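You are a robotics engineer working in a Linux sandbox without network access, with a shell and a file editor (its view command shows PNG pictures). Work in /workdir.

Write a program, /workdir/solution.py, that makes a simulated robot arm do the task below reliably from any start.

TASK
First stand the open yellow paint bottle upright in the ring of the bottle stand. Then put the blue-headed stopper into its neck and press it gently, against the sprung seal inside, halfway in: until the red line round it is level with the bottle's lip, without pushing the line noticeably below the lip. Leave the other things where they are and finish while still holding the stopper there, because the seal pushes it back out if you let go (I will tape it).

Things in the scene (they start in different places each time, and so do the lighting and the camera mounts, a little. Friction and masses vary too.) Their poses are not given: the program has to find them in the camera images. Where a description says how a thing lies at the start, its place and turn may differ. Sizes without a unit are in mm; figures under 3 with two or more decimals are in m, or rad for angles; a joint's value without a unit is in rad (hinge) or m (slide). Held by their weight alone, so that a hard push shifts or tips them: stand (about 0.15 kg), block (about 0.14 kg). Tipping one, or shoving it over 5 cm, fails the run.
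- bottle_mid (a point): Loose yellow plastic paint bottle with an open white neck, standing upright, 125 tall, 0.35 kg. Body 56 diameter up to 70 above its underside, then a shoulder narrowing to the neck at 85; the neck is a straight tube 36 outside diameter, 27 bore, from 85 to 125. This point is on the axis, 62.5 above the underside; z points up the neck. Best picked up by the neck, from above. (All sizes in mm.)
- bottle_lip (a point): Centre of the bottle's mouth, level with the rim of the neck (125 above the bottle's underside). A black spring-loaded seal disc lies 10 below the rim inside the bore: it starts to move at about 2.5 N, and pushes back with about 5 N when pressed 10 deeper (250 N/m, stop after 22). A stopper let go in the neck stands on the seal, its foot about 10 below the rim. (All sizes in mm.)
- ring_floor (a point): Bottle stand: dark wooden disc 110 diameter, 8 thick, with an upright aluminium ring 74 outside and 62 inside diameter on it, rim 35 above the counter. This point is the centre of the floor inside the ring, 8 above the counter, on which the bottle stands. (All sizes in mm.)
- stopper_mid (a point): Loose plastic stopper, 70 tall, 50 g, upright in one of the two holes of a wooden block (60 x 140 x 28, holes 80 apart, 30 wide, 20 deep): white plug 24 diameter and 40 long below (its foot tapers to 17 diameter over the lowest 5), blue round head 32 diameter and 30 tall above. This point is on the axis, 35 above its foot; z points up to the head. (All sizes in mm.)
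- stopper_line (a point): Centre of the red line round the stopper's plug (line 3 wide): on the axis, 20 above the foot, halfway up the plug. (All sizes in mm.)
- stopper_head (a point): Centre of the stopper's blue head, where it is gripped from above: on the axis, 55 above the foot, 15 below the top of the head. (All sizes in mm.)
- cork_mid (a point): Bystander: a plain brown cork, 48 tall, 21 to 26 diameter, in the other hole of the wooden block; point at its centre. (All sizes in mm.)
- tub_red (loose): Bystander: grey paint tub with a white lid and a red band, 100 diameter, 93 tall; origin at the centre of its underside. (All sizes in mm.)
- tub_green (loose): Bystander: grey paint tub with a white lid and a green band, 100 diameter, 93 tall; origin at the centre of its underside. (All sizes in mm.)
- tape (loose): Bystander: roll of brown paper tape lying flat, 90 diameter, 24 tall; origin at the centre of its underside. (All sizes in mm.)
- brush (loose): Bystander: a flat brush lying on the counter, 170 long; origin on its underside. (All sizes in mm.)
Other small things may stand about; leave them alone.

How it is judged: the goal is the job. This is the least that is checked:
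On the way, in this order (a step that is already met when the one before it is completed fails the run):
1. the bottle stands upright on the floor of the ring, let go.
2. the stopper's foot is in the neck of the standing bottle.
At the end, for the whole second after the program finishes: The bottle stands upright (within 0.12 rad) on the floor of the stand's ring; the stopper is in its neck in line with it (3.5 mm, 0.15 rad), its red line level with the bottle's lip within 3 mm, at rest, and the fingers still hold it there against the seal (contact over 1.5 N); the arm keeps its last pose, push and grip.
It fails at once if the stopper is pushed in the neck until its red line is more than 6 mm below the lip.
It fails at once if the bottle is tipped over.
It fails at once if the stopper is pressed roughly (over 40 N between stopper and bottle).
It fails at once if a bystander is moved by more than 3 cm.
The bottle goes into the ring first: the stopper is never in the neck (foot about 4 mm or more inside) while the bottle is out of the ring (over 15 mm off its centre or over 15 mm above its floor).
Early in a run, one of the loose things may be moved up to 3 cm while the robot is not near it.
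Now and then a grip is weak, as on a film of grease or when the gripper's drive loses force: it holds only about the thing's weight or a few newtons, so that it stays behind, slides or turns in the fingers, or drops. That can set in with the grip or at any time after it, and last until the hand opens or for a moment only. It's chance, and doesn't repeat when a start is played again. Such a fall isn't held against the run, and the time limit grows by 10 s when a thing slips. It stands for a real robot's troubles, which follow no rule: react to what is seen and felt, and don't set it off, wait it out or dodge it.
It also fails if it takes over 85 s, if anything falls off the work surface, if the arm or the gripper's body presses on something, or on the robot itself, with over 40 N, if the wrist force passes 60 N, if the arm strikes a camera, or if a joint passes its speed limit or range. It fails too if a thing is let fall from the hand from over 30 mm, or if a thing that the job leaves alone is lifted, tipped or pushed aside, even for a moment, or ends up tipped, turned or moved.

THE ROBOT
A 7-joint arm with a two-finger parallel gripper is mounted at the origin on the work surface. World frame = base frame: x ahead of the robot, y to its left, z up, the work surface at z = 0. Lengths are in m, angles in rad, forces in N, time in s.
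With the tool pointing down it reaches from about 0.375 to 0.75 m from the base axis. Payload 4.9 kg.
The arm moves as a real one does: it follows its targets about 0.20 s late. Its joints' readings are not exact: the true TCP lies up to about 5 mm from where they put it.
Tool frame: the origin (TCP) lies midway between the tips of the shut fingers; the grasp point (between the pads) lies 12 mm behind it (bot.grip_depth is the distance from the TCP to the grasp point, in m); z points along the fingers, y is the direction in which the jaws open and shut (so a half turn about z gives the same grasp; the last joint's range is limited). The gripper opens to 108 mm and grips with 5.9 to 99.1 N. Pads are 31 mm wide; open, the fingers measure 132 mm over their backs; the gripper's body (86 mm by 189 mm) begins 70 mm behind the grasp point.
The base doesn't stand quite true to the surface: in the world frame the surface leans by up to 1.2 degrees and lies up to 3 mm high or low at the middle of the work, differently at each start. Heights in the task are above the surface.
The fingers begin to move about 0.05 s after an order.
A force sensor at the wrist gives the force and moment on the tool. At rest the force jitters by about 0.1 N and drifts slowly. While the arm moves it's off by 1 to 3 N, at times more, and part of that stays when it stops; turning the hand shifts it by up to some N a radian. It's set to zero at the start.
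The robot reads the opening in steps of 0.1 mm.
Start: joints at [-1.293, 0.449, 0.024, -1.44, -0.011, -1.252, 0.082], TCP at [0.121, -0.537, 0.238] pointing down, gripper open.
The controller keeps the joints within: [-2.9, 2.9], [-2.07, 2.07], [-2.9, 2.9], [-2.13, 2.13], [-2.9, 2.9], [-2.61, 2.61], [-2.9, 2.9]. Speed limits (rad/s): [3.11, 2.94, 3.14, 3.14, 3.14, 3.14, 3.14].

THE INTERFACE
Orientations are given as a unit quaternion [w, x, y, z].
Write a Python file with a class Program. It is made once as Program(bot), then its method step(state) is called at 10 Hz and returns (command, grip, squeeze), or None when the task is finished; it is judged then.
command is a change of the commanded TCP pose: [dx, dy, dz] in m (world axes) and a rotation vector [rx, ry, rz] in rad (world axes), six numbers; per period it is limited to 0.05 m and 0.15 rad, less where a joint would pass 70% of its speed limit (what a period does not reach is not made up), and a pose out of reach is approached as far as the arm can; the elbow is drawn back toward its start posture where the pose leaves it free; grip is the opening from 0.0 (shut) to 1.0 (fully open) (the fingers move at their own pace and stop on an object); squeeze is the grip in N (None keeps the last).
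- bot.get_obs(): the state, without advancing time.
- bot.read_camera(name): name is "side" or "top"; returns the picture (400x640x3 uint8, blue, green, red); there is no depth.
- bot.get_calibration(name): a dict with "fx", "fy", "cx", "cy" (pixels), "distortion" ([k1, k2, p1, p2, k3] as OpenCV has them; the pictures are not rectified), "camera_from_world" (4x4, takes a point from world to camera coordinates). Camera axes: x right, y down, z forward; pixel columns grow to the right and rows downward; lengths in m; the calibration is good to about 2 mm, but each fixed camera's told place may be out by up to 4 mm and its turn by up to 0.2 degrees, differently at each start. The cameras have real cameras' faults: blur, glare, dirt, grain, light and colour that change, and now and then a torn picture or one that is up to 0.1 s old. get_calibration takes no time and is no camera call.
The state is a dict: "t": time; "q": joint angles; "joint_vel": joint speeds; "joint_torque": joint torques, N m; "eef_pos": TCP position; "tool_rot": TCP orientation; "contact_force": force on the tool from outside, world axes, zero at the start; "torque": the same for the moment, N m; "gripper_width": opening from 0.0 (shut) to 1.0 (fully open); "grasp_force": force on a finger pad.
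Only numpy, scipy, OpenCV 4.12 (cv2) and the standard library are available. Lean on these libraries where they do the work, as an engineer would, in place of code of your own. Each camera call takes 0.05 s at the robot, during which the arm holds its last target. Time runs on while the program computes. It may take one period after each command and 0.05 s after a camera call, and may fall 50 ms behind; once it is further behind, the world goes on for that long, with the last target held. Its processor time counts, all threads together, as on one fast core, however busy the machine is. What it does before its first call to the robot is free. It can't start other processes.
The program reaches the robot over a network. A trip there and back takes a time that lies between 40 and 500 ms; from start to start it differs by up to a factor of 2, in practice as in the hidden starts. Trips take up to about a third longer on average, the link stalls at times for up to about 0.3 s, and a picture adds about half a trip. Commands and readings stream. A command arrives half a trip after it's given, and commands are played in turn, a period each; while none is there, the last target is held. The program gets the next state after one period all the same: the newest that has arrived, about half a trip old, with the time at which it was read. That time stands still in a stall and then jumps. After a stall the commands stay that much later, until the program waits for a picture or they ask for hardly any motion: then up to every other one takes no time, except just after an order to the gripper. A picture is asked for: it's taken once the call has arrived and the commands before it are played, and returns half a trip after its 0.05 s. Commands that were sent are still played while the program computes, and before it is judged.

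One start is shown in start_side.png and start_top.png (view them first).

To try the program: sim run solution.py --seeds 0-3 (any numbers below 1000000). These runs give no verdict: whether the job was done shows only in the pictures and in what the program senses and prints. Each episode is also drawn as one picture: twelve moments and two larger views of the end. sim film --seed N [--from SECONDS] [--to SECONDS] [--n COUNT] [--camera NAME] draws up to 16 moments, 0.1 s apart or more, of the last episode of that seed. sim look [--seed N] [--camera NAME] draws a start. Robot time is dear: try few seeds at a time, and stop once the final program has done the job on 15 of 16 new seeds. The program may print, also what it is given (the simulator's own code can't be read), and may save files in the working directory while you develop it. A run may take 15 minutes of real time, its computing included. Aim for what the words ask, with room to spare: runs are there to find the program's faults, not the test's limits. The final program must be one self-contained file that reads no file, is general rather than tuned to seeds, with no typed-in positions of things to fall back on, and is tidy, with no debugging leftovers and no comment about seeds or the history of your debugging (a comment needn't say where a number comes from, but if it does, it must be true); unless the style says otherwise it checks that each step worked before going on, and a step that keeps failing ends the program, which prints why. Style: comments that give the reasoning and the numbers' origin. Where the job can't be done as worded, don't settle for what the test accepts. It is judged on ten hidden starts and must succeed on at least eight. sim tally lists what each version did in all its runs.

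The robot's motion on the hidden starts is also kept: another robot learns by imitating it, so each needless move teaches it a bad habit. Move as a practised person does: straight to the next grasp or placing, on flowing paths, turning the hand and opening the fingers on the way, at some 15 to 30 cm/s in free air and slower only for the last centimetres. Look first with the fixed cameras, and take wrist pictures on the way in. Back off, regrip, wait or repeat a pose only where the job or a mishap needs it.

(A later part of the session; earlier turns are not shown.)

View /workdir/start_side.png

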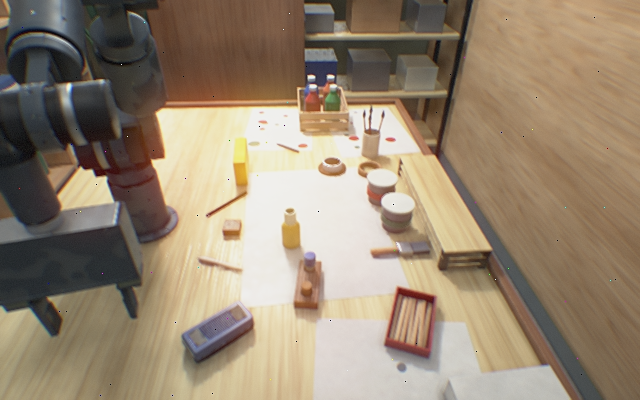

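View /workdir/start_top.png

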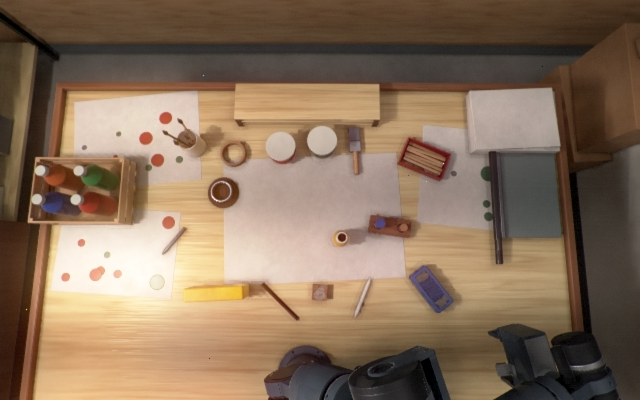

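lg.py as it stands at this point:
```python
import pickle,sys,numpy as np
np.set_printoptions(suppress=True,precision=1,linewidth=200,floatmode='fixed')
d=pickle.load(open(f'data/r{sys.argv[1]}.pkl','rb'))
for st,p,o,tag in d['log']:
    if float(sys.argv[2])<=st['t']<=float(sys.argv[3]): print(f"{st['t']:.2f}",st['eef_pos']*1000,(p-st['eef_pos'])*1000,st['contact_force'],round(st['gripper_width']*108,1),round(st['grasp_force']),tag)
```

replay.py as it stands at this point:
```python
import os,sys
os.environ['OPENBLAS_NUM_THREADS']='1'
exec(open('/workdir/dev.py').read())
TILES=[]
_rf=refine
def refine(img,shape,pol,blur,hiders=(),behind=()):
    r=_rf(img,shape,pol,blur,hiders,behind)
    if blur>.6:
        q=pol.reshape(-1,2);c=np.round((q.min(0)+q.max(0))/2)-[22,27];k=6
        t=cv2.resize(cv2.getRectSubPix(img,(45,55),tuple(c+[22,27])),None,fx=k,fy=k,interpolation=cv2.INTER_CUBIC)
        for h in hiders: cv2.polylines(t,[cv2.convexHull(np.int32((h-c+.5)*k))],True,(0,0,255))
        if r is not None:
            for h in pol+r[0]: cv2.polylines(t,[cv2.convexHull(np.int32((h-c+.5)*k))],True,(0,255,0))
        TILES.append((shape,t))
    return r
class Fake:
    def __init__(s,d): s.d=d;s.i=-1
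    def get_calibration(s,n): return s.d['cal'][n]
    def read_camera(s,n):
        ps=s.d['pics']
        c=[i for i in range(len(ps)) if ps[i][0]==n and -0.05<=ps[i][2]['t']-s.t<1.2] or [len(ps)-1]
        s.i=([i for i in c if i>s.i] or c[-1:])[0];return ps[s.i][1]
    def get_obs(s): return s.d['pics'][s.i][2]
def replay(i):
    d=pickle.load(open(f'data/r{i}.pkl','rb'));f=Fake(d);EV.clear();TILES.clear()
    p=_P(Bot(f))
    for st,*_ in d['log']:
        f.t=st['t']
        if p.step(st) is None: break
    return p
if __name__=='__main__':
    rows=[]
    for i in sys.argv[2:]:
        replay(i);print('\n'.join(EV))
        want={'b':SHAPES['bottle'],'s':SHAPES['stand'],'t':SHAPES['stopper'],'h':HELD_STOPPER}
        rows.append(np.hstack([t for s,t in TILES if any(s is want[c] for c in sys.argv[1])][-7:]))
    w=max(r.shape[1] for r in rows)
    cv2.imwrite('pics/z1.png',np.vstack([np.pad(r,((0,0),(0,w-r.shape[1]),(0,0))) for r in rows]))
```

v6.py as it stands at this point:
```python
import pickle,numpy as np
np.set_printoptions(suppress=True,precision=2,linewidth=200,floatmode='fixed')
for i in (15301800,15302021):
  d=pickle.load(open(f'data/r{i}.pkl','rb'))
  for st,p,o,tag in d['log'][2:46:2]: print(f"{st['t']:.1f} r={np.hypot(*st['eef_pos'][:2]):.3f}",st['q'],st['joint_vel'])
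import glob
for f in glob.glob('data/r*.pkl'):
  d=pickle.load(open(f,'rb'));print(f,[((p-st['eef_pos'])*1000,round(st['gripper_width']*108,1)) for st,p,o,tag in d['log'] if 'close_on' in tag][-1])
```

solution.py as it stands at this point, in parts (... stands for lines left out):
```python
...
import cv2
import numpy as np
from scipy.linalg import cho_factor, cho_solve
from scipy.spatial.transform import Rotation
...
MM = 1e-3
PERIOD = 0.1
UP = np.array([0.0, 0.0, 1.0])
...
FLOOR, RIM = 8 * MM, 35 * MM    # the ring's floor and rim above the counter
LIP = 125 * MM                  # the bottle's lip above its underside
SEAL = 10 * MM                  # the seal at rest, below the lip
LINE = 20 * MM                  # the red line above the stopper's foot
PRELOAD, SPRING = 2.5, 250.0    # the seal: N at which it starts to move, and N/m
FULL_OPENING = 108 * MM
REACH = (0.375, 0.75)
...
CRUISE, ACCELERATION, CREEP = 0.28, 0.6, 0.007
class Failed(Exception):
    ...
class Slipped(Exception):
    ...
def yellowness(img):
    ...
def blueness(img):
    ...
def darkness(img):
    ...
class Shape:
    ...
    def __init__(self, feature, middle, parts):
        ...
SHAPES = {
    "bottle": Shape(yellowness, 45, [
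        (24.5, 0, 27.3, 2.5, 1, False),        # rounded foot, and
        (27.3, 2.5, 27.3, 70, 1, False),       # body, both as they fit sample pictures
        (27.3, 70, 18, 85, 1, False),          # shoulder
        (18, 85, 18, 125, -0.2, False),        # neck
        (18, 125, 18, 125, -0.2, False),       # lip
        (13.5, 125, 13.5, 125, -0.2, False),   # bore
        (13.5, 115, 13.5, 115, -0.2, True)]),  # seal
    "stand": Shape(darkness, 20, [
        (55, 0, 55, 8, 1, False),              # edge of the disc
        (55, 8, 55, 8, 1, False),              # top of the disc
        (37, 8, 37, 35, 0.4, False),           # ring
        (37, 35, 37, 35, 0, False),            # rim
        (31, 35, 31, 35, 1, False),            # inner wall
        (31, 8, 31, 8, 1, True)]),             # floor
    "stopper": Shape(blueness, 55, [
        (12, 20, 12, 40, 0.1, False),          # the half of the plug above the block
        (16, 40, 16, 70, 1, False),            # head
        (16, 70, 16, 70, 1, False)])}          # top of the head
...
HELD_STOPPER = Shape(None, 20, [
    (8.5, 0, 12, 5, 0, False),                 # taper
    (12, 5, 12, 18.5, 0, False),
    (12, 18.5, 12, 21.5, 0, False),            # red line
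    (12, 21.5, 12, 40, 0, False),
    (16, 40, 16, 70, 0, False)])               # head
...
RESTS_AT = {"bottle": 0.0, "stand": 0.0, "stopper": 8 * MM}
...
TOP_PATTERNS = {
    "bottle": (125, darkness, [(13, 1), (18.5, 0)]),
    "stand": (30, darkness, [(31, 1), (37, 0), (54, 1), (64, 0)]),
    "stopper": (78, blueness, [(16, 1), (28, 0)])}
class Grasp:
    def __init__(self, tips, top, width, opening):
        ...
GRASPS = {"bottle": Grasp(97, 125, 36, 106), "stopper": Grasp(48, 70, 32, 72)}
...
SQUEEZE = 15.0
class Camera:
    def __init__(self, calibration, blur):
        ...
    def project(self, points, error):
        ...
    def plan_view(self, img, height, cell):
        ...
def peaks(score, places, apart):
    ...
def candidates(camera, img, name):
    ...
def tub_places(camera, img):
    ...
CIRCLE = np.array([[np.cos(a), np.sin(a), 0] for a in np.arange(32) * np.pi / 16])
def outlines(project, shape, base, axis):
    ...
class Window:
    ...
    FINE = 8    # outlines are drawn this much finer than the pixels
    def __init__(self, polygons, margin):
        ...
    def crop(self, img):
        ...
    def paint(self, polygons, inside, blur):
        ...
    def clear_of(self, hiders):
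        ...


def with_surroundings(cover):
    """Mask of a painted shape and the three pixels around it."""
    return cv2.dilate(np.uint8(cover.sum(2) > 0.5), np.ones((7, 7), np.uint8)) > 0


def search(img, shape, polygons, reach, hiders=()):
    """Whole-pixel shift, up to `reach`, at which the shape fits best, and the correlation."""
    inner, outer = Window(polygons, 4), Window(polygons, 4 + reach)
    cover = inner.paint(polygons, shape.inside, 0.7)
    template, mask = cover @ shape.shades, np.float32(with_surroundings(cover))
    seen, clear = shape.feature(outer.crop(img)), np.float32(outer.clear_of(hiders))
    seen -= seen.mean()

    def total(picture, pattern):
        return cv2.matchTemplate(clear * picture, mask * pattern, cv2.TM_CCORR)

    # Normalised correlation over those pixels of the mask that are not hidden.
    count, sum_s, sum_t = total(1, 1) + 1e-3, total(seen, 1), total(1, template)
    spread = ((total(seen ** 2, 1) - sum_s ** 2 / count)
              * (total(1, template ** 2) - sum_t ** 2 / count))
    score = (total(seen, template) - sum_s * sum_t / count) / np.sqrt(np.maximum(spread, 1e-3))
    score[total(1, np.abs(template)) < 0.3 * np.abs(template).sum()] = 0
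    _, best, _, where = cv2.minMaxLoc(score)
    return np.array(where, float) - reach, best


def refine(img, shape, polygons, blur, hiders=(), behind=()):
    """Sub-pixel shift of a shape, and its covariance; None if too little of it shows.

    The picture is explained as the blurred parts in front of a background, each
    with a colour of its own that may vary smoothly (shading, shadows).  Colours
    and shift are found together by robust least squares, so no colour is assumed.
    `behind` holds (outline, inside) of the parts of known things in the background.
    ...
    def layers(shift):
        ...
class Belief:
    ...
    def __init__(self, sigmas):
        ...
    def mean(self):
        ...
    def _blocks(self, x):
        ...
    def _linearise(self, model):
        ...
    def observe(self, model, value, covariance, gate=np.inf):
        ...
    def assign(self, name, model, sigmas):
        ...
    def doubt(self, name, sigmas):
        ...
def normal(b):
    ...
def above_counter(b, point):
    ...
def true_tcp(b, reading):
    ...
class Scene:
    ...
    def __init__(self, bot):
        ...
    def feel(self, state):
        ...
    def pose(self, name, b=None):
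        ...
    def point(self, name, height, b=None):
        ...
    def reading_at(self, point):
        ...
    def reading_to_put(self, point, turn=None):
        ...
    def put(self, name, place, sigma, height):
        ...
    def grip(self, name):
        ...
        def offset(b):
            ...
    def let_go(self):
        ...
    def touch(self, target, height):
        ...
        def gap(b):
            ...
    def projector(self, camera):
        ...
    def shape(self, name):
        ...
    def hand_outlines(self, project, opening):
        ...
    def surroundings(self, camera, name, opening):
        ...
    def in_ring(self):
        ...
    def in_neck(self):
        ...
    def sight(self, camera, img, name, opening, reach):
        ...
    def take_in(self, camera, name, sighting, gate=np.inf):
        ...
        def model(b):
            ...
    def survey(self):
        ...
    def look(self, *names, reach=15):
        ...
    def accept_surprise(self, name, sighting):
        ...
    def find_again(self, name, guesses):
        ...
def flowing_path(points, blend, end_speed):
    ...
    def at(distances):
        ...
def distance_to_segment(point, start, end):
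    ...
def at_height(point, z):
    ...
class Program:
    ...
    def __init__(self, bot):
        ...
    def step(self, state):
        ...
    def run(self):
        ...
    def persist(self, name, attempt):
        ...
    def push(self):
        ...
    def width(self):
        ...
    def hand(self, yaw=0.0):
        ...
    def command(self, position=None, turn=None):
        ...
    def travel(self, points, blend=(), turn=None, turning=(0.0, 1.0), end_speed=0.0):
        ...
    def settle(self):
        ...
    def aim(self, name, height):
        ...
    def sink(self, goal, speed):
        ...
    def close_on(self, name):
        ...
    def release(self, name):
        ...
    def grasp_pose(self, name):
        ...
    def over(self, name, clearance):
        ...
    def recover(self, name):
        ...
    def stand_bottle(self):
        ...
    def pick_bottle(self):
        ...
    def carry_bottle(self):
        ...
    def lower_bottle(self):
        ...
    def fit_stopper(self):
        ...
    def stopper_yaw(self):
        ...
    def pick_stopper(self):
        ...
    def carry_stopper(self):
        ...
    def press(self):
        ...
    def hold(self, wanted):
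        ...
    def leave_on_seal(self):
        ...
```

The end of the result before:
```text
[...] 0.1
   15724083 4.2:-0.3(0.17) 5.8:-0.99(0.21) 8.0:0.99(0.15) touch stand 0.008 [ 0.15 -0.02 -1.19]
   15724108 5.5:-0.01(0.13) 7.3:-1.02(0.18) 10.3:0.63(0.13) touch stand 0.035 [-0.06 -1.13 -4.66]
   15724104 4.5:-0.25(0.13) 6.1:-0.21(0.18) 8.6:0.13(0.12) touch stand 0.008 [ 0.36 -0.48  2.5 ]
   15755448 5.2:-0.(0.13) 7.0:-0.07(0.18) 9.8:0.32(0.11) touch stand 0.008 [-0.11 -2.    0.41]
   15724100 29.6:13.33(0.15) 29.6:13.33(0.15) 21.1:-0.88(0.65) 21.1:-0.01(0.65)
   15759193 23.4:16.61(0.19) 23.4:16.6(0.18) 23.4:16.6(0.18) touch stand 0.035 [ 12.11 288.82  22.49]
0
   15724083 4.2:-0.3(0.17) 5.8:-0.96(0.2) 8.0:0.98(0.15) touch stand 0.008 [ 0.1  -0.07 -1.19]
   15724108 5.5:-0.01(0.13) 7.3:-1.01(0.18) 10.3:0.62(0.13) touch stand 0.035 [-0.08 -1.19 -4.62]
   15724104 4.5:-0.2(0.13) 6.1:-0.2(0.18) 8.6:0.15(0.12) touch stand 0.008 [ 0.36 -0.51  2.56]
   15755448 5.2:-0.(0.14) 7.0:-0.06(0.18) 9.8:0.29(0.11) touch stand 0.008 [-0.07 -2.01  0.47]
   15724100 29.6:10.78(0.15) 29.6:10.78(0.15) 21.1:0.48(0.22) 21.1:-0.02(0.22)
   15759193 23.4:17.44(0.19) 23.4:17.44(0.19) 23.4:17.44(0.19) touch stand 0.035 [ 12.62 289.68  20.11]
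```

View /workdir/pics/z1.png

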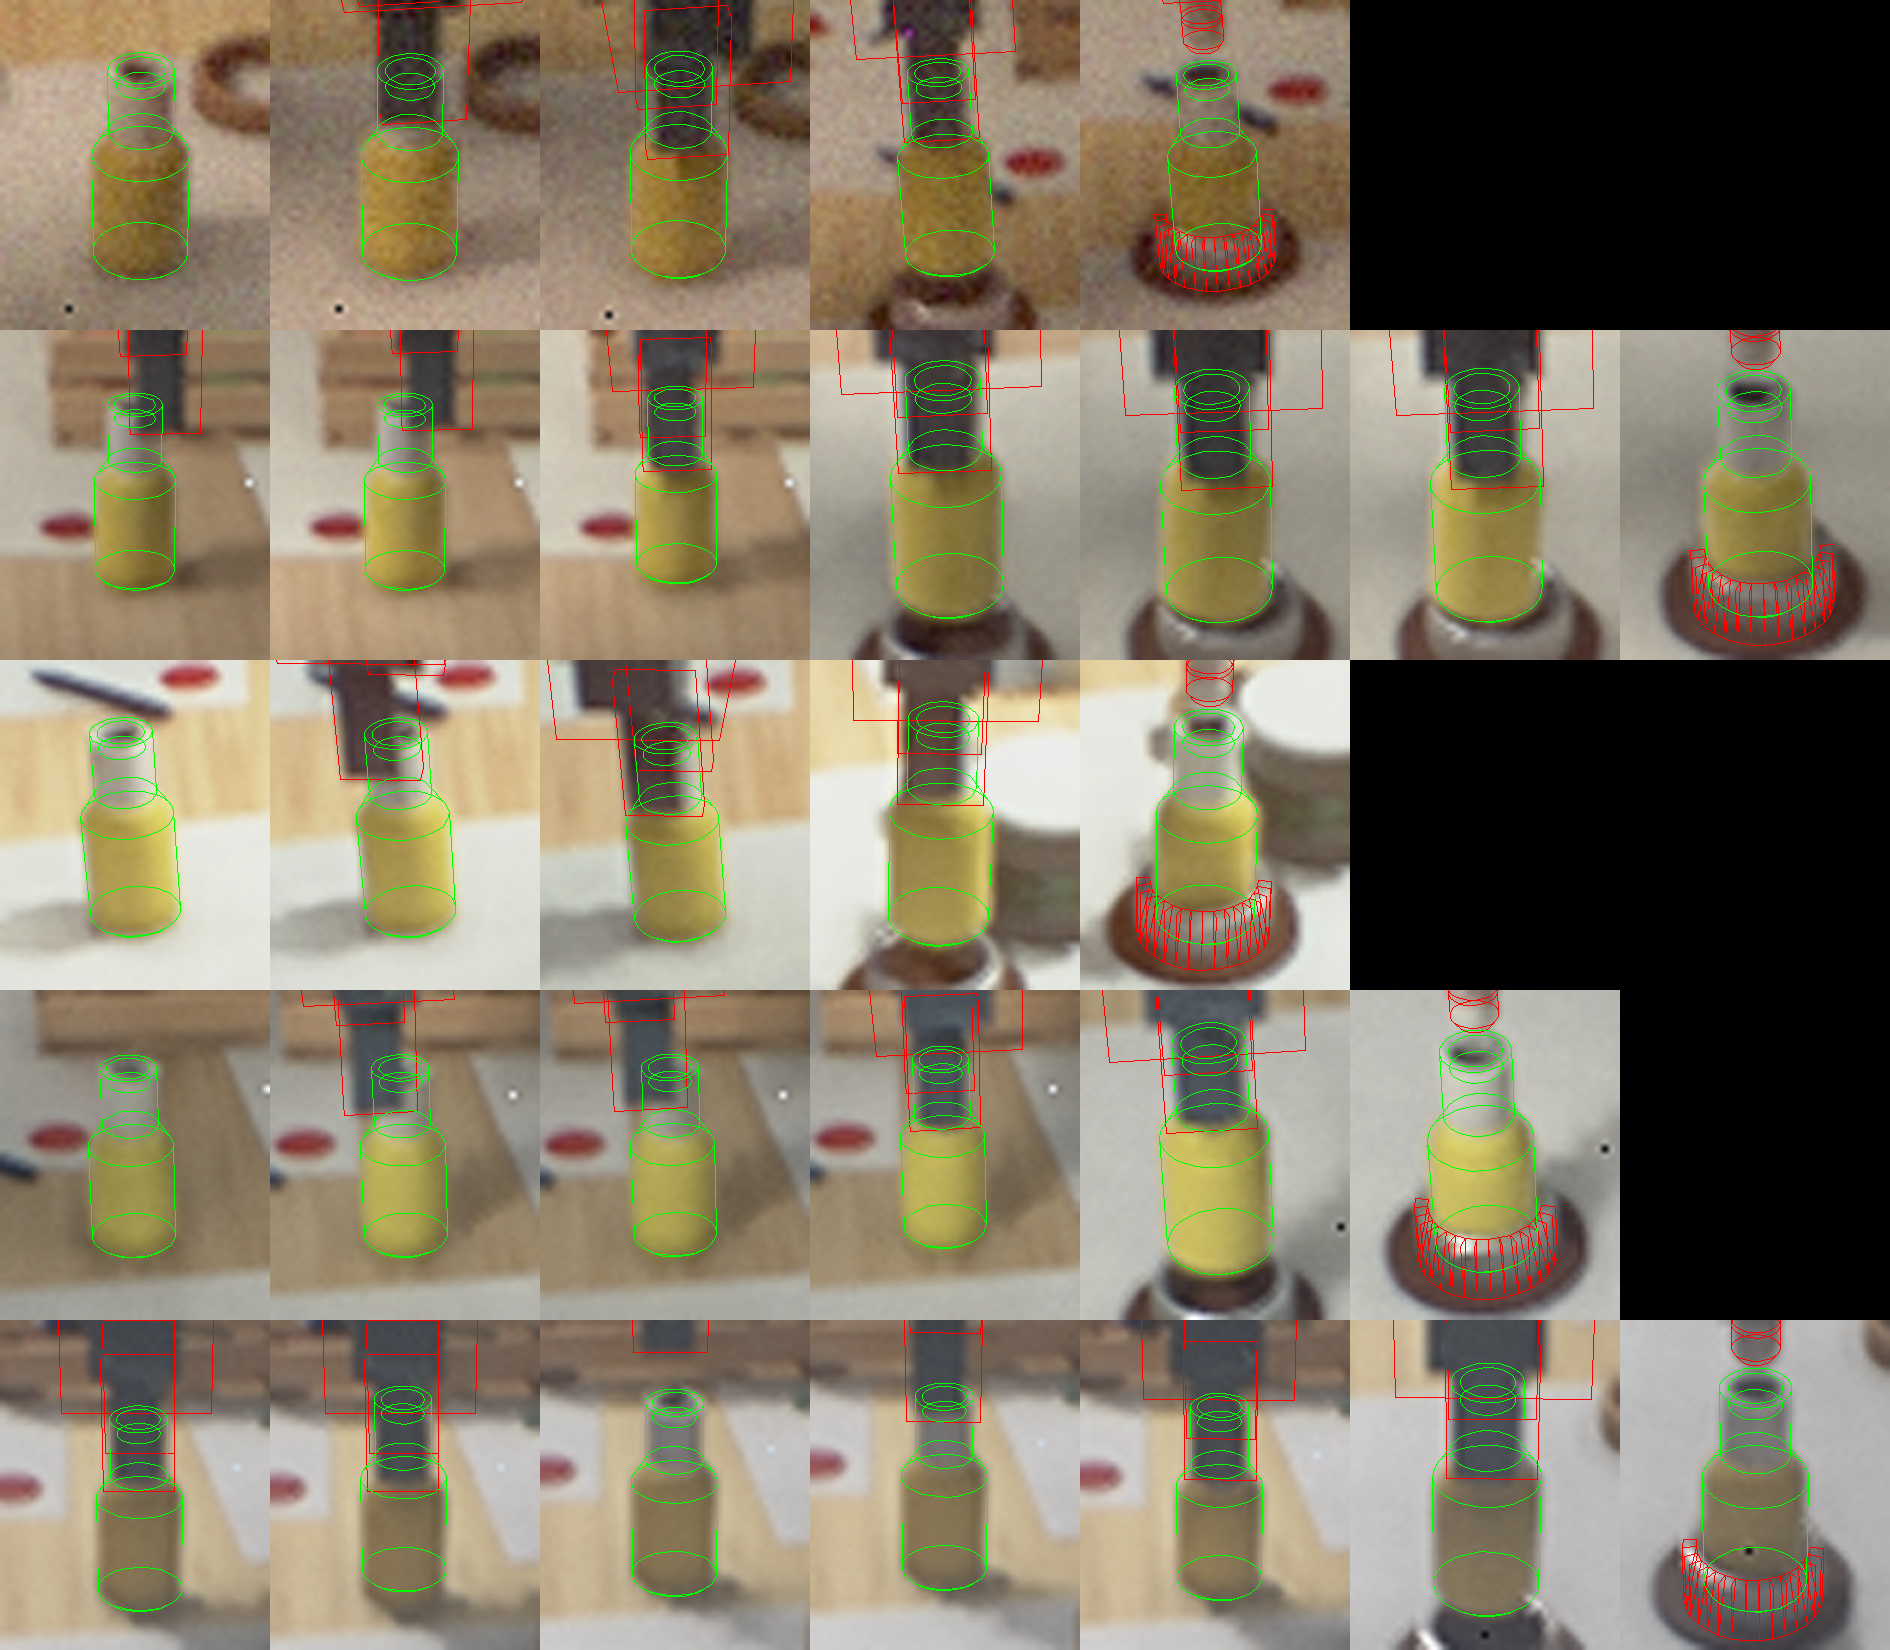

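```bash
cd /workdir; python3 lg.py 15759193 23.8 29 | cut -c1-70; cat > t6.py <<'E'
exec(open('replay.py').read().split("if __name__")[0])
import io,contextlib,glob
CASES=[]
def refine(img,shape,pol,blur,hiders=(),behind=()):
    r=_rf(img,shape,pol,blur,hiders,behind)
    if blur>.6 and shape.feature and r and np.abs(r[0]).max()<1.5: CASES.append((img,shape,pol+r[0],hiders,cur))
    return r
for f in sorted(glob.glob('data/r*.pkl')):
    cur=f[6:-4]
    if cur in('15550295',): continue
    with contextlib.redirect_stdout(io.StringIO()): replay(cur)
pickle.dump([(i,[k for k in SHAPES if SHAPES[k] is s][0],p,h,c) for i,s,p,h,c in CASES],open('cases.pkl','wb'));print(len(CASES))
d=pickle.load(open('data/r15759193.pkl','rb'));cv2.imwrite('pics/z1.png',np.vstack([np.hstack([d['pics'][i][1] for i in(0,1)]),np.hstack([d['pics'][i][1] for i in(4,5)])]))
E
python3 t6.py
cat > t7.py <<'E'
exec(open('solution.py').read())
import pickle
src=open('solution.py').read()
fn=src[src.index('def search('):src.index('def refine(')].replace('def search(','def smap(').replace("    _, best, _, where","    return score\n    _, best, _, where");exec(fn)
C=pickle.load(open('cases.pkl','rb'))
def emap(img,shape,pol,reach,hiders):
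    inner,outer=Window(pol,4),Window(pol,4+reach)
    def tens(a):
        g=cv2.Sobel(a,-1,1,0)+1j*cv2.Sobel(a,-1,0,1);return (g**2).sum(2),(abs(g)**2).sum(2)
    t,_=tens(inner.paint(pol,shape.inside,.7).sum(2,keepdims=True).repeat(2,2))
    e,m=tens(cv2.GaussianBlur(np.log(outer.crop(img)+30),(0,0),.6));e=e/(m+.3)
    cl=np.float32(outer.clear_of(hiders));M=lambda a,b:cv2.matchTemplate(np.float32(a*cl),np.float32(b),cv2.TM_CCORR)
    return (M(e.real,t.real)+M(e.imag,t.imag))/(M(1,abs(t))+.2*abs(t).sum())
def blue_dark(img): return -np.log(img[...,0]+30)
def y2(img):
    b,g,r=cv2.split(np.log(img+30));return 1.5*g-.5*r-b
def y3(img):
    b,g,r=cv2.split(np.log(img+30));return 1.5*g-.5*r-b-.15*b
def F(f):
    def m(img,sh,pol,h):
        s=Shape(f,0,sh.parts) if f else sh;return smap(img,s,pol,15,h)
    return m
V={'now':F(None),'edge':lambda i,s,p,h:emap(i,s,p,15,h),'now+edge':lambda i,s,p,h:(F(None)(i,s,p,h)+emap(i,s,p,15,h))/2}
far=np.hypot(*np.mgrid[-15:16,-15:16])
for name in SHAPES:
  for k,v in {**V,**({'y2':F(y2),'y3':F(y3),'y3e':lambda i,s,p,h:(F(y3)(i,s,p,h)+emap(i,s,p,15,h))/2} if name=='bottle' else {})}.items():
    for sat in(1,.5):
        r=[]
        for img,n,pol,h,c in C:
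            if n!=name: continue
            g=img.mean(2,keepdims=True);im=np.uint8(g+(img-g)*sat)
            s=v(im,SHAPES[n],pol,h);r.append((s[far<1.6].max(),s[far<1.6].max()-s[far>2.6].max(),s[far>9].max()))
        r=np.array(r);print(name,k,sat,len(r),'score',np.sort(r[:,0])[:4].round(2),'margin',np.sort(r[:,1])[:6].round(2),'far',r[:,2].max().round(2))
E
python3 t7.py
```

View /workdir/pics/z1.png

```text
23.82 [563.9  -9.4 197.1] [-0.3  0.1 -6.7] [-0.6  0.2 -1.1] 34.3 14 pr
23.93 [563.5  -9.3 193.8] [ 0.0  0.0 -4.1] [-0.1  0.0 -1.0] 34.3 14 pr
24.02 [563.6  -9.4 192.3] [ 0.0  0.0 -3.3] [-0.1 -0.0 -0.7] 34.3 14 pr
24.13 [563.6  -9.3 191.2] [ 0.0 -0.0 -2.9] [-0.4 -0.1 -0.9] 34.3 14 pr
24.23 [563.6  -9.3 190.4] [-0.0  0.0 -2.9] [-0.2  0.2 -1.0] 34.3 14 pr
24.32 [563.6  -9.4 189.7] [ 0.0  0.0 -2.9] [-0.0  0.3 -0.6] 34.3 14 pr
24.43 [563.5  -9.3 188.9] [ 0.0  0.0 -2.7] [-0.1  0.3 -0.8] 34.3 14 pr
24.53 [563.6  -9.3 188.2] [ 0.0 -0.0 -2.7] [-0.1  0.1 -0.8] 34.3 14 pr
24.63 [563.5  -9.3 187.5] [ 0.0 -0.0 -2.7] [-0.0  0.0 -0.7] 34.3 14 pr
24.73 [563.5  -9.3 186.7] [ 0.1 -0.0 -2.7] [ 0.1  0.4 -0.4] 34.3 14 pr
24.82 [563.5  -9.3 186.1] [ 0.1 -0.0 -2.7] [-0.2  0.3 -0.7] 34.3 14 pr
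24.93 [563.5  -9.3 185.3] [ 0.0 -0.0 -2.7] [-0.7  0.2 -0.7] 34.3 14 pr
25.03 [563.5  -9.4 184.7] [ 0.0 -0.0 -2.7] [-0.5  0.3 -0.7] 34.3 14 pr
25.13 [563.5  -9.4 184.0] [ 0.1 -0.0 -2.7] [-0.6  0.5 -0.6] 34.3 14 pr
25.23 [563.6  -9.3 183.3] [ 0.0 -0.0 -2.7] [-0.3  0.5 -0.2] 34.3 14 pr
25.32 [563.7  -9.2 182.7] [-0.1 -0.2 -2.8] [-0.4  1.0  0.7] 34.3 14 pr
25.43 [563.7  -9.2 182.0] [-0.1 -0.2 -2.8] [-0.2  0.9  1.1] 34.3 14 pr
25.52 [563.7  -9.3 181.3] [-0.1 -0.1 -2.9] [-0.0  0.9  0.9] 34.3 14 pr
25.63 [563.6  -9.3 180.5] [-0.0 -0.1 -2.7] [0.0 1.1 1.2] 34.3 14 press
25.73 [563.6  -9.3 179.7] [ 0.0 -0.1 -2.7] [ 0.2  0.7 -0.2] 34.3 14 pr
25.82 [563.5  -9.4 179.0] [ 0.1 -0.0 -2.6] [-0.4  0.9 -0.5] 34.3 14 pr
25.93 [563.5  -9.4 178.3] [ 0.1 -0.0 -2.6] [-0.2  0.8 -0.6] 34.3 14 pr
26.02 [563.5  -9.4 177.6] [ 0.1 -0.0 -2.7] [-0.3  0.8 -0.3] 34.3 14 pr
26.07 [563.5  -9.4 177.4] [ 0.1 -0.0 -3.1] [-0.2  0.9 -0.3] 34.3 14 pr
26.23 [563.5  -9.4 176.3] [ 0.1 -0.0 -2.7] [-0.1  0.9 -0.3] 34.3 14 pr
26.32 [563.5  -9.4 175.6] [ 0.1  0.0 -2.7] [-0.1  1.1 -0.3] 34.3 14 pr
26.43 [563.5  -9.4 175.1] [ 0.1 -0.0 -2.9] [-0.1  1.0 -0.3] 34.3 14 pr
26.52 [563.6  -9.4 174.5] [ 0.0 -0.0 -3.1] [-0.1  1.2  0.8] 34.3 14 pr
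26.63 [563.8  -9.5 174.1] [-0.2  0.0 -3.3] [-0.1  1.3  2.4] 34.3 15 pr
26.73 [563.8  -9.5 173.4] [-0.2 -0.0 -3.4] [-0.3  1.0  2.6] 34.3 15 pr
26.83 [563.7  -9.5 172.6] [-0.1  0.0 -3.3] [-0.2  1.2  3.3] 34.3 15 pr
26.93 [563.7  -9.5 171.8] [-0.1  0.0 -3.2] [-0.3  1.3  3.6] 34.3 15 pr
27.03 [563.6  -9.5 171.1] [-0.0  0.0 -3.1] [-0.4  1.1  4.0] 34.3 15 pr
27.13 [563.6  -9.5 170.4] [-0.0  0.1 -3.1] [-0.2  1.0  4.3] 34.3 15 pr
27.23 [563.6  -9.5 169.7] [-0.0  0.0 -3.1] [-0.3  1.3  4.4] 34.3 15 pr
27.32 [563.6  -9.5 169.0] [-0.0  0.0 -3.2] [-0.5  1.0  4.7] 34.3 15 pr
27.43 [563.6  -9.5 168.3] [-0.0  0.0 -3.1] [0.1 1.0 4.7] 34.3 15 press
27.52 [563.6  -9.5 167.6] [ 0.0  0.0 -3.2] [0.1 1.0 5.2] 34.3 15 press
27.62 [563.6  -9.5 166.9] [-0.0  0.0 -2.8] [0.1 1.0 5.3] 34.3 15 press
27.72 [563.6  -9.6 166.3] [-0.0  0.0 -2.2] [0.1 1.2 5.2] 34.3 15 press
27.82 [563.7  -9.6 165.6] [-0.1  0.1 -1.5] [0.0 1.0 5.3] 34.3 15 press
27.92 [563.7  -9.6 165.0] [-0.1  0.1 -0.9] [-0.1  0.9  5.4] 34.3 15 pr
28.03 [563.7  -9.6 164.5] [-0.1  0.1 -0.4] [-0.3  0.9  5.6] 34.3 15 pr
28.13 [563.7  -9.6 164.4] [-0.1  0.1 -0.3] [-0.3  0.8  5.9] 34.3 15 pr
28.23 [563.7  -9.6 164.4] [-0.1  0.1 -0.2] [-0.2  0.8  5.9] 34.3 15 
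131
bottle now 1 74 score [0.   0.   0.71 0.71] margin [-0.77 -0.77  0.01  0.01  0.04  0.04] far 0.78
bottle now 0.5 74 score [0.  0.  0.7 0.7] margin [-0.77 -0.77  0.01  0.01  0.03  0.04] far 0.78
bottle edge 1 74 score [0.12 0.12 0.23 0.31] margin [-0.12 -0.06 -0.06 -0.04  0.01  0.02] far 0.44
bottle edge 0.5 74 score [0.12 0.12 0.22 0.23] margin [-0.12 -0.07 -0.07 -0.05 -0.03 -0.02] far 0.43
bottle now+edge 1 74 score [0.29 0.29 0.4  0.4 ] margin [-0.24 -0.24  0.03  0.03  0.03  0.04] far 0.52
bottle now+edge 0.5 74 score [0.29 0.29 0.39 0.39] margin [-0.24 -0.24  0.02  0.03  0.03  0.03] far 0.52
bottle y2 1 74 score [0.   0.   0.72 0.73] margin [-0.78 -0.78  0.01  0.01  0.03  0.04] far 0.78
bottle y2 0.5 74 score [0.   0.   0.7  0.71] margin [-0.78 -0.78  0.01  0.01  0.03  0.04] far 0.78
bottle y3 1 74 score [0.  0.  0.8 0.8] margin [-0.7  -0.7  -0.01  0.01  0.01  0.04] far 0.79
bottle y3 0.5 74 score [0.   0.   0.74 0.74] margin [-0.61 -0.61 -0.04  0.01  0.01  0.01] far 0.79
bottle y3e 1 74 score [0.29 0.29 0.45 0.45] margin [-0.21 -0.21 -0.02  0.04  0.04  0.04] far 0.52
bottle y3e 0.5 74 score [0.29 0.29 0.43 0.43] margin [-0.16 -0.16 -0.07  0.02  0.02  0.03] far 0.52
stand now 1 39 score [0.71 0.71 0.8  0.81] margin [0.16 0.16 0.2  0.2  0.2  0.21] far 0.43
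stand now 0.5 39 score [0.71 0.71 0.8  0.81] margin [0.16 0.16 0.2  0.2  0.2  0.2 ] far 0.43
stand edge 1 39 score [0.52 0.52 0.56 0.56] margin [0.1  0.13 0.14 0.15 0.16 0.16] far 0.26
stand edge 0.5 39 score [0.53 0.53 0.56 0.56] margin [0.11 0.13 0.14 0.15 0.16 0.16] far 0.25
stand now+edge 1 39 score [0.62 0.62 0.68 0.68] margin [0.16 0.16 0.19 0.19 0.2  0.2 ] far 0.31
stand now+edge 0.5 39 score [0.62 0.62 0.68 0.68] margin [0.16 0.16 0.19 0.19 0.19 0.2 ] far 0.31
stopper now 1 18 score [0.85 0.85 0.86 0.86] margin [0.05 0.06 0.06 0.06 0.1  0.1 ] far 0.45
stopper now 0.5 18 score [0.85 0.85 0.85 0.86] margin [0.05 0.06 0.06 0.06 0.1  0.1 ] far 0.45
stopper edge 1 18 score [0.38 0.4  0.42 0.43] margin [-0.09 -0.07  0.01  0.05  0.06  0.06] far 0.4
stopper edge 0.5 18 score [0.32 0.33 0.35 0.35] margin [-0.12 -0.11 -0.04  0.01  0.01  0.02] far 0.41
stopper now+edge 1 18 score [0.63 0.64 0.64 0.64] margin [0.07 0.09 0.09 0.1  0.11 0.11] far 0.3
stopper now+edge 0.5 18 score [0.61 0.62 0.62 0.62] margin [0.08 0.08 0.08 0.09 0.1  0.12] far 0.31
```

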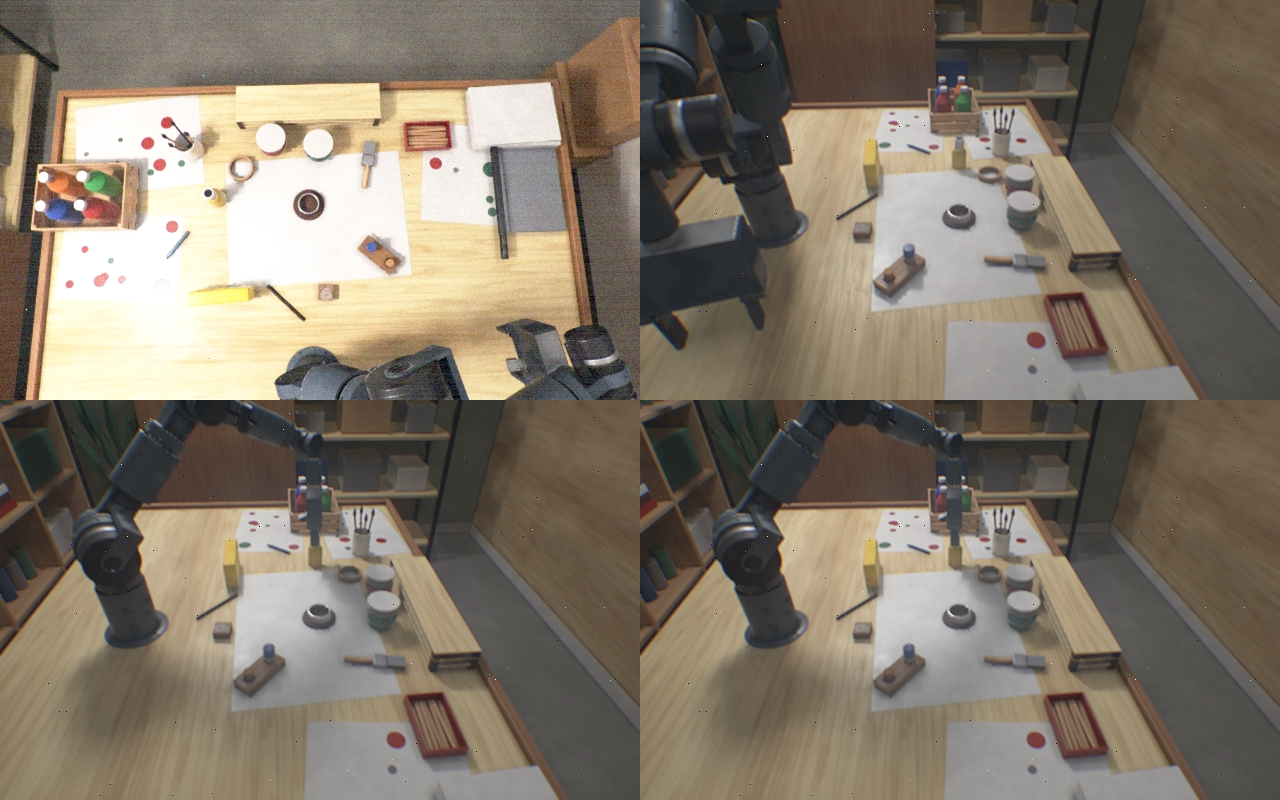

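```bash
cd /workdir; cat > t8.py <<'E'
exec(open('replay.py').read().split("if __name__")[0])
import io,contextlib,glob
src=open('solution.py').read()
fn=src[src.index('def search('):src.index('def refine(')].replace('def search(','def smap(').replace("    _, best, _, where","    return score\n    _, best, _, where");exec(fn)
_s=search
def y3(img):
    b,g,r=cv2.split(np.log(img+30));return 1.5*g-.5*r-b-.15*b
def y4(img):
    b,g,r=cv2.split(np.log(img+30));return g-b
def y5(img):
    b,g,r=cv2.split(np.log(img+30));return 2*g-r-b
n=0
def search(img,shape,pol,reach,hiders=()):
    global n
    if shape is SHAPES['bottle'] and reach==15 and n<NMAX:
        n+=1
        for f in(yellowness,y3,y4,y5):
            s=smap(img,Shape(f,0,shape.parts),pol,15,hiders);v,u=np.unravel_index(s.argmax(),s.shape)
            OUT.append(f'{n} {f.__name__[:3]} {u-15},{v-15} {s[8:23,u]}')
        if n==3 and NMAX==4:
            c=np.round(pol.reshape(-1,2).mean(0));t=cv2.getRectSubPix(img,(45,71),tuple(c));y=yellowness(t.astype(np.float32))
            cv2.imwrite('pics/z1.png',cv2.resize(np.hstack([t]+[np.dstack([cv2.normalize(f(t.astype(np.float32)),None,0,255,cv2.NORM_MINMAX,cv2.CV_8U)]*3) for f in(yellowness,y3,y4,y5)]),None,fx=7,fy=7,interpolation=0))
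    return _s(img,shape,pol,reach,hiders)
for i,NMAX in((15759193,4),(15724083,3)):
    OUT=[];n=0
    with contextlib.redirect_stdout(io.StringIO()): replay(i)
    print('\n'.join(OUT))
E
python3 t8.py
```

View /workdir/pics/z1.png

```text
1 yel -4,-3 [ 0.61  0.66  0.7   0.72  0.75  0.73  0.66  0.56  0.46  0.36  0.26  0.17  0.08  0.   -0.08]
1 y3 -4,-3 [ 0.71  0.77  0.82  0.87  0.92  0.9   0.83  0.72  0.61  0.49  0.38  0.27  0.17  0.07 -0.01]
1 y4 -4,-3 [ 0.64  0.69  0.72  0.74  0.77  0.75  0.67  0.58  0.48  0.38  0.28  0.19  0.1   0.01 -0.07]
1 y5 -4,-3 [ 0.53  0.58  0.6   0.62  0.65  0.63  0.57  0.49  0.4   0.31  0.21  0.13  0.05 -0.03 -0.11]
2 yel -5,-3 [ 0.64  0.69  0.71  0.73  0.75  0.72  0.65  0.56  0.46  0.36  0.26  0.16  0.07 -0.01 -0.09]
2 y3 -4,-3 [ 0.72  0.77  0.82  0.87  0.91  0.9   0.82  0.72  0.6   0.49  0.37  0.26  0.16  0.07 -0.02]
2 y4 -5,-3 [ 0.66  0.71  0.74  0.77  0.78  0.75  0.68  0.59  0.49  0.38  0.28  0.18  0.09  0.01 -0.07]
2 y5 -5,-3 [ 0.57  0.61  0.62  0.64  0.65  0.63  0.57  0.48  0.39  0.3   0.21  0.12  0.04 -0.04 -0.12]
3 yel -1,-4 [0.76 0.81 0.86 0.88 0.88 0.84 0.79 0.73 0.66 0.59 0.51 0.41 0.31 0.21 0.12]
3 y3 0,-2 [0.79 0.82 0.86 0.9  0.94 0.96 0.95 0.92 0.87 0.8  0.69 0.57 0.44 0.32 0.21]
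3 y4 -1,-4 [0.75 0.8  0.85 0.88 0.88 0.86 0.81 0.75 0.68 0.62 0.53 0.44 0.33 0.23 0.14]
3 y5 -1,-4 [0.73 0.78 0.82 0.83 0.79 0.74 0.68 0.62 0.56 0.5  0.43 0.35 0.26 0.17 0.08]
4 yel 0,-4 [0.75 0.79 0.85 0.88 0.87 0.84 0.79 0.72 0.65 0.59 0.51 0.42 0.31 0.21 0.11]
4 y3 0,-2 [0.79 0.82 0.86 0.9  0.94 0.96 0.95 0.92 0.87 0.8  0.7  0.58 0.45 0.33 0.21]
4 y4 -1,-3 [0.76 0.8  0.85 0.88 0.88 0.86 0.82 0.75 0.69 0.62 0.53 0.44 0.33 0.23 0.13]
4 y5 -1,-4 [0.72 0.76 0.79 0.81 0.79 0.74 0.68 0.62 0.56 0.5  0.43 0.35 0.25 0.16 0.07]
1 yel -1,0 [0.62 0.65 0.68 0.73 0.79 0.86 0.92 0.92 0.87 0.77 0.67 0.56 0.45 0.36 0.28]
1 y3 -1,0 [0.61 0.64 0.66 0.71 0.77 0.85 0.92 0.92 0.88 0.79 0.68 0.57 0.47 0.37 0.28]
1 y4 -1,0 [0.6  0.63 0.66 0.71 0.77 0.86 0.92 0.93 0.89 0.8  0.7  0.59 0.48 0.39 0.3 ]
1 y5 -1,-1 [0.62 0.65 0.68 0.72 0.78 0.85 0.9  0.9  0.84 0.75 0.65 0.54 0.44 0.34 0.26]
2 yel -1,-1 [0.65 0.69 0.73 0.79 0.85 0.9  0.92 0.91 0.88 0.83 0.75 0.64 0.53 0.43 0.32]
2 y3 0,-1 [0.68 0.71 0.74 0.8  0.86 0.9  0.93 0.92 0.89 0.84 0.76 0.65 0.54 0.43 0.32]
2 y4 -1,-1 [0.65 0.68 0.72 0.78 0.85 0.9  0.93 0.93 0.9  0.85 0.77 0.67 0.56 0.45 0.35]
2 y5 -1,-1 [0.64 0.68 0.72 0.78 0.84 0.88 0.9  0.88 0.85 0.8  0.72 0.62 0.51 0.4  0.3 ]
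3 yel 0,1 [0.7  0.71 0.72 0.74 0.76 0.8  0.84 0.87 0.88 0.84 0.76 0.63 0.49 0.38 0.29]
3 y3 0,1 [0.72 0.73 0.74 0.75 0.78 0.81 0.85 0.88 0.89 0.88 0.81 0.7  0.6  0.5  0.41]
3 y4 0,1 [0.71 0.72 0.73 0.74 0.77 0.81 0.85 0.88 0.89 0.88 0.81 0.7  0.6  0.5  0.41]
3 y5 0,1 [0.69 0.7  0.71 0.73 0.76 0.8  0.84 0.86 0.87 0.83 0.74 0.61 0.47 0.36 0.27]
```

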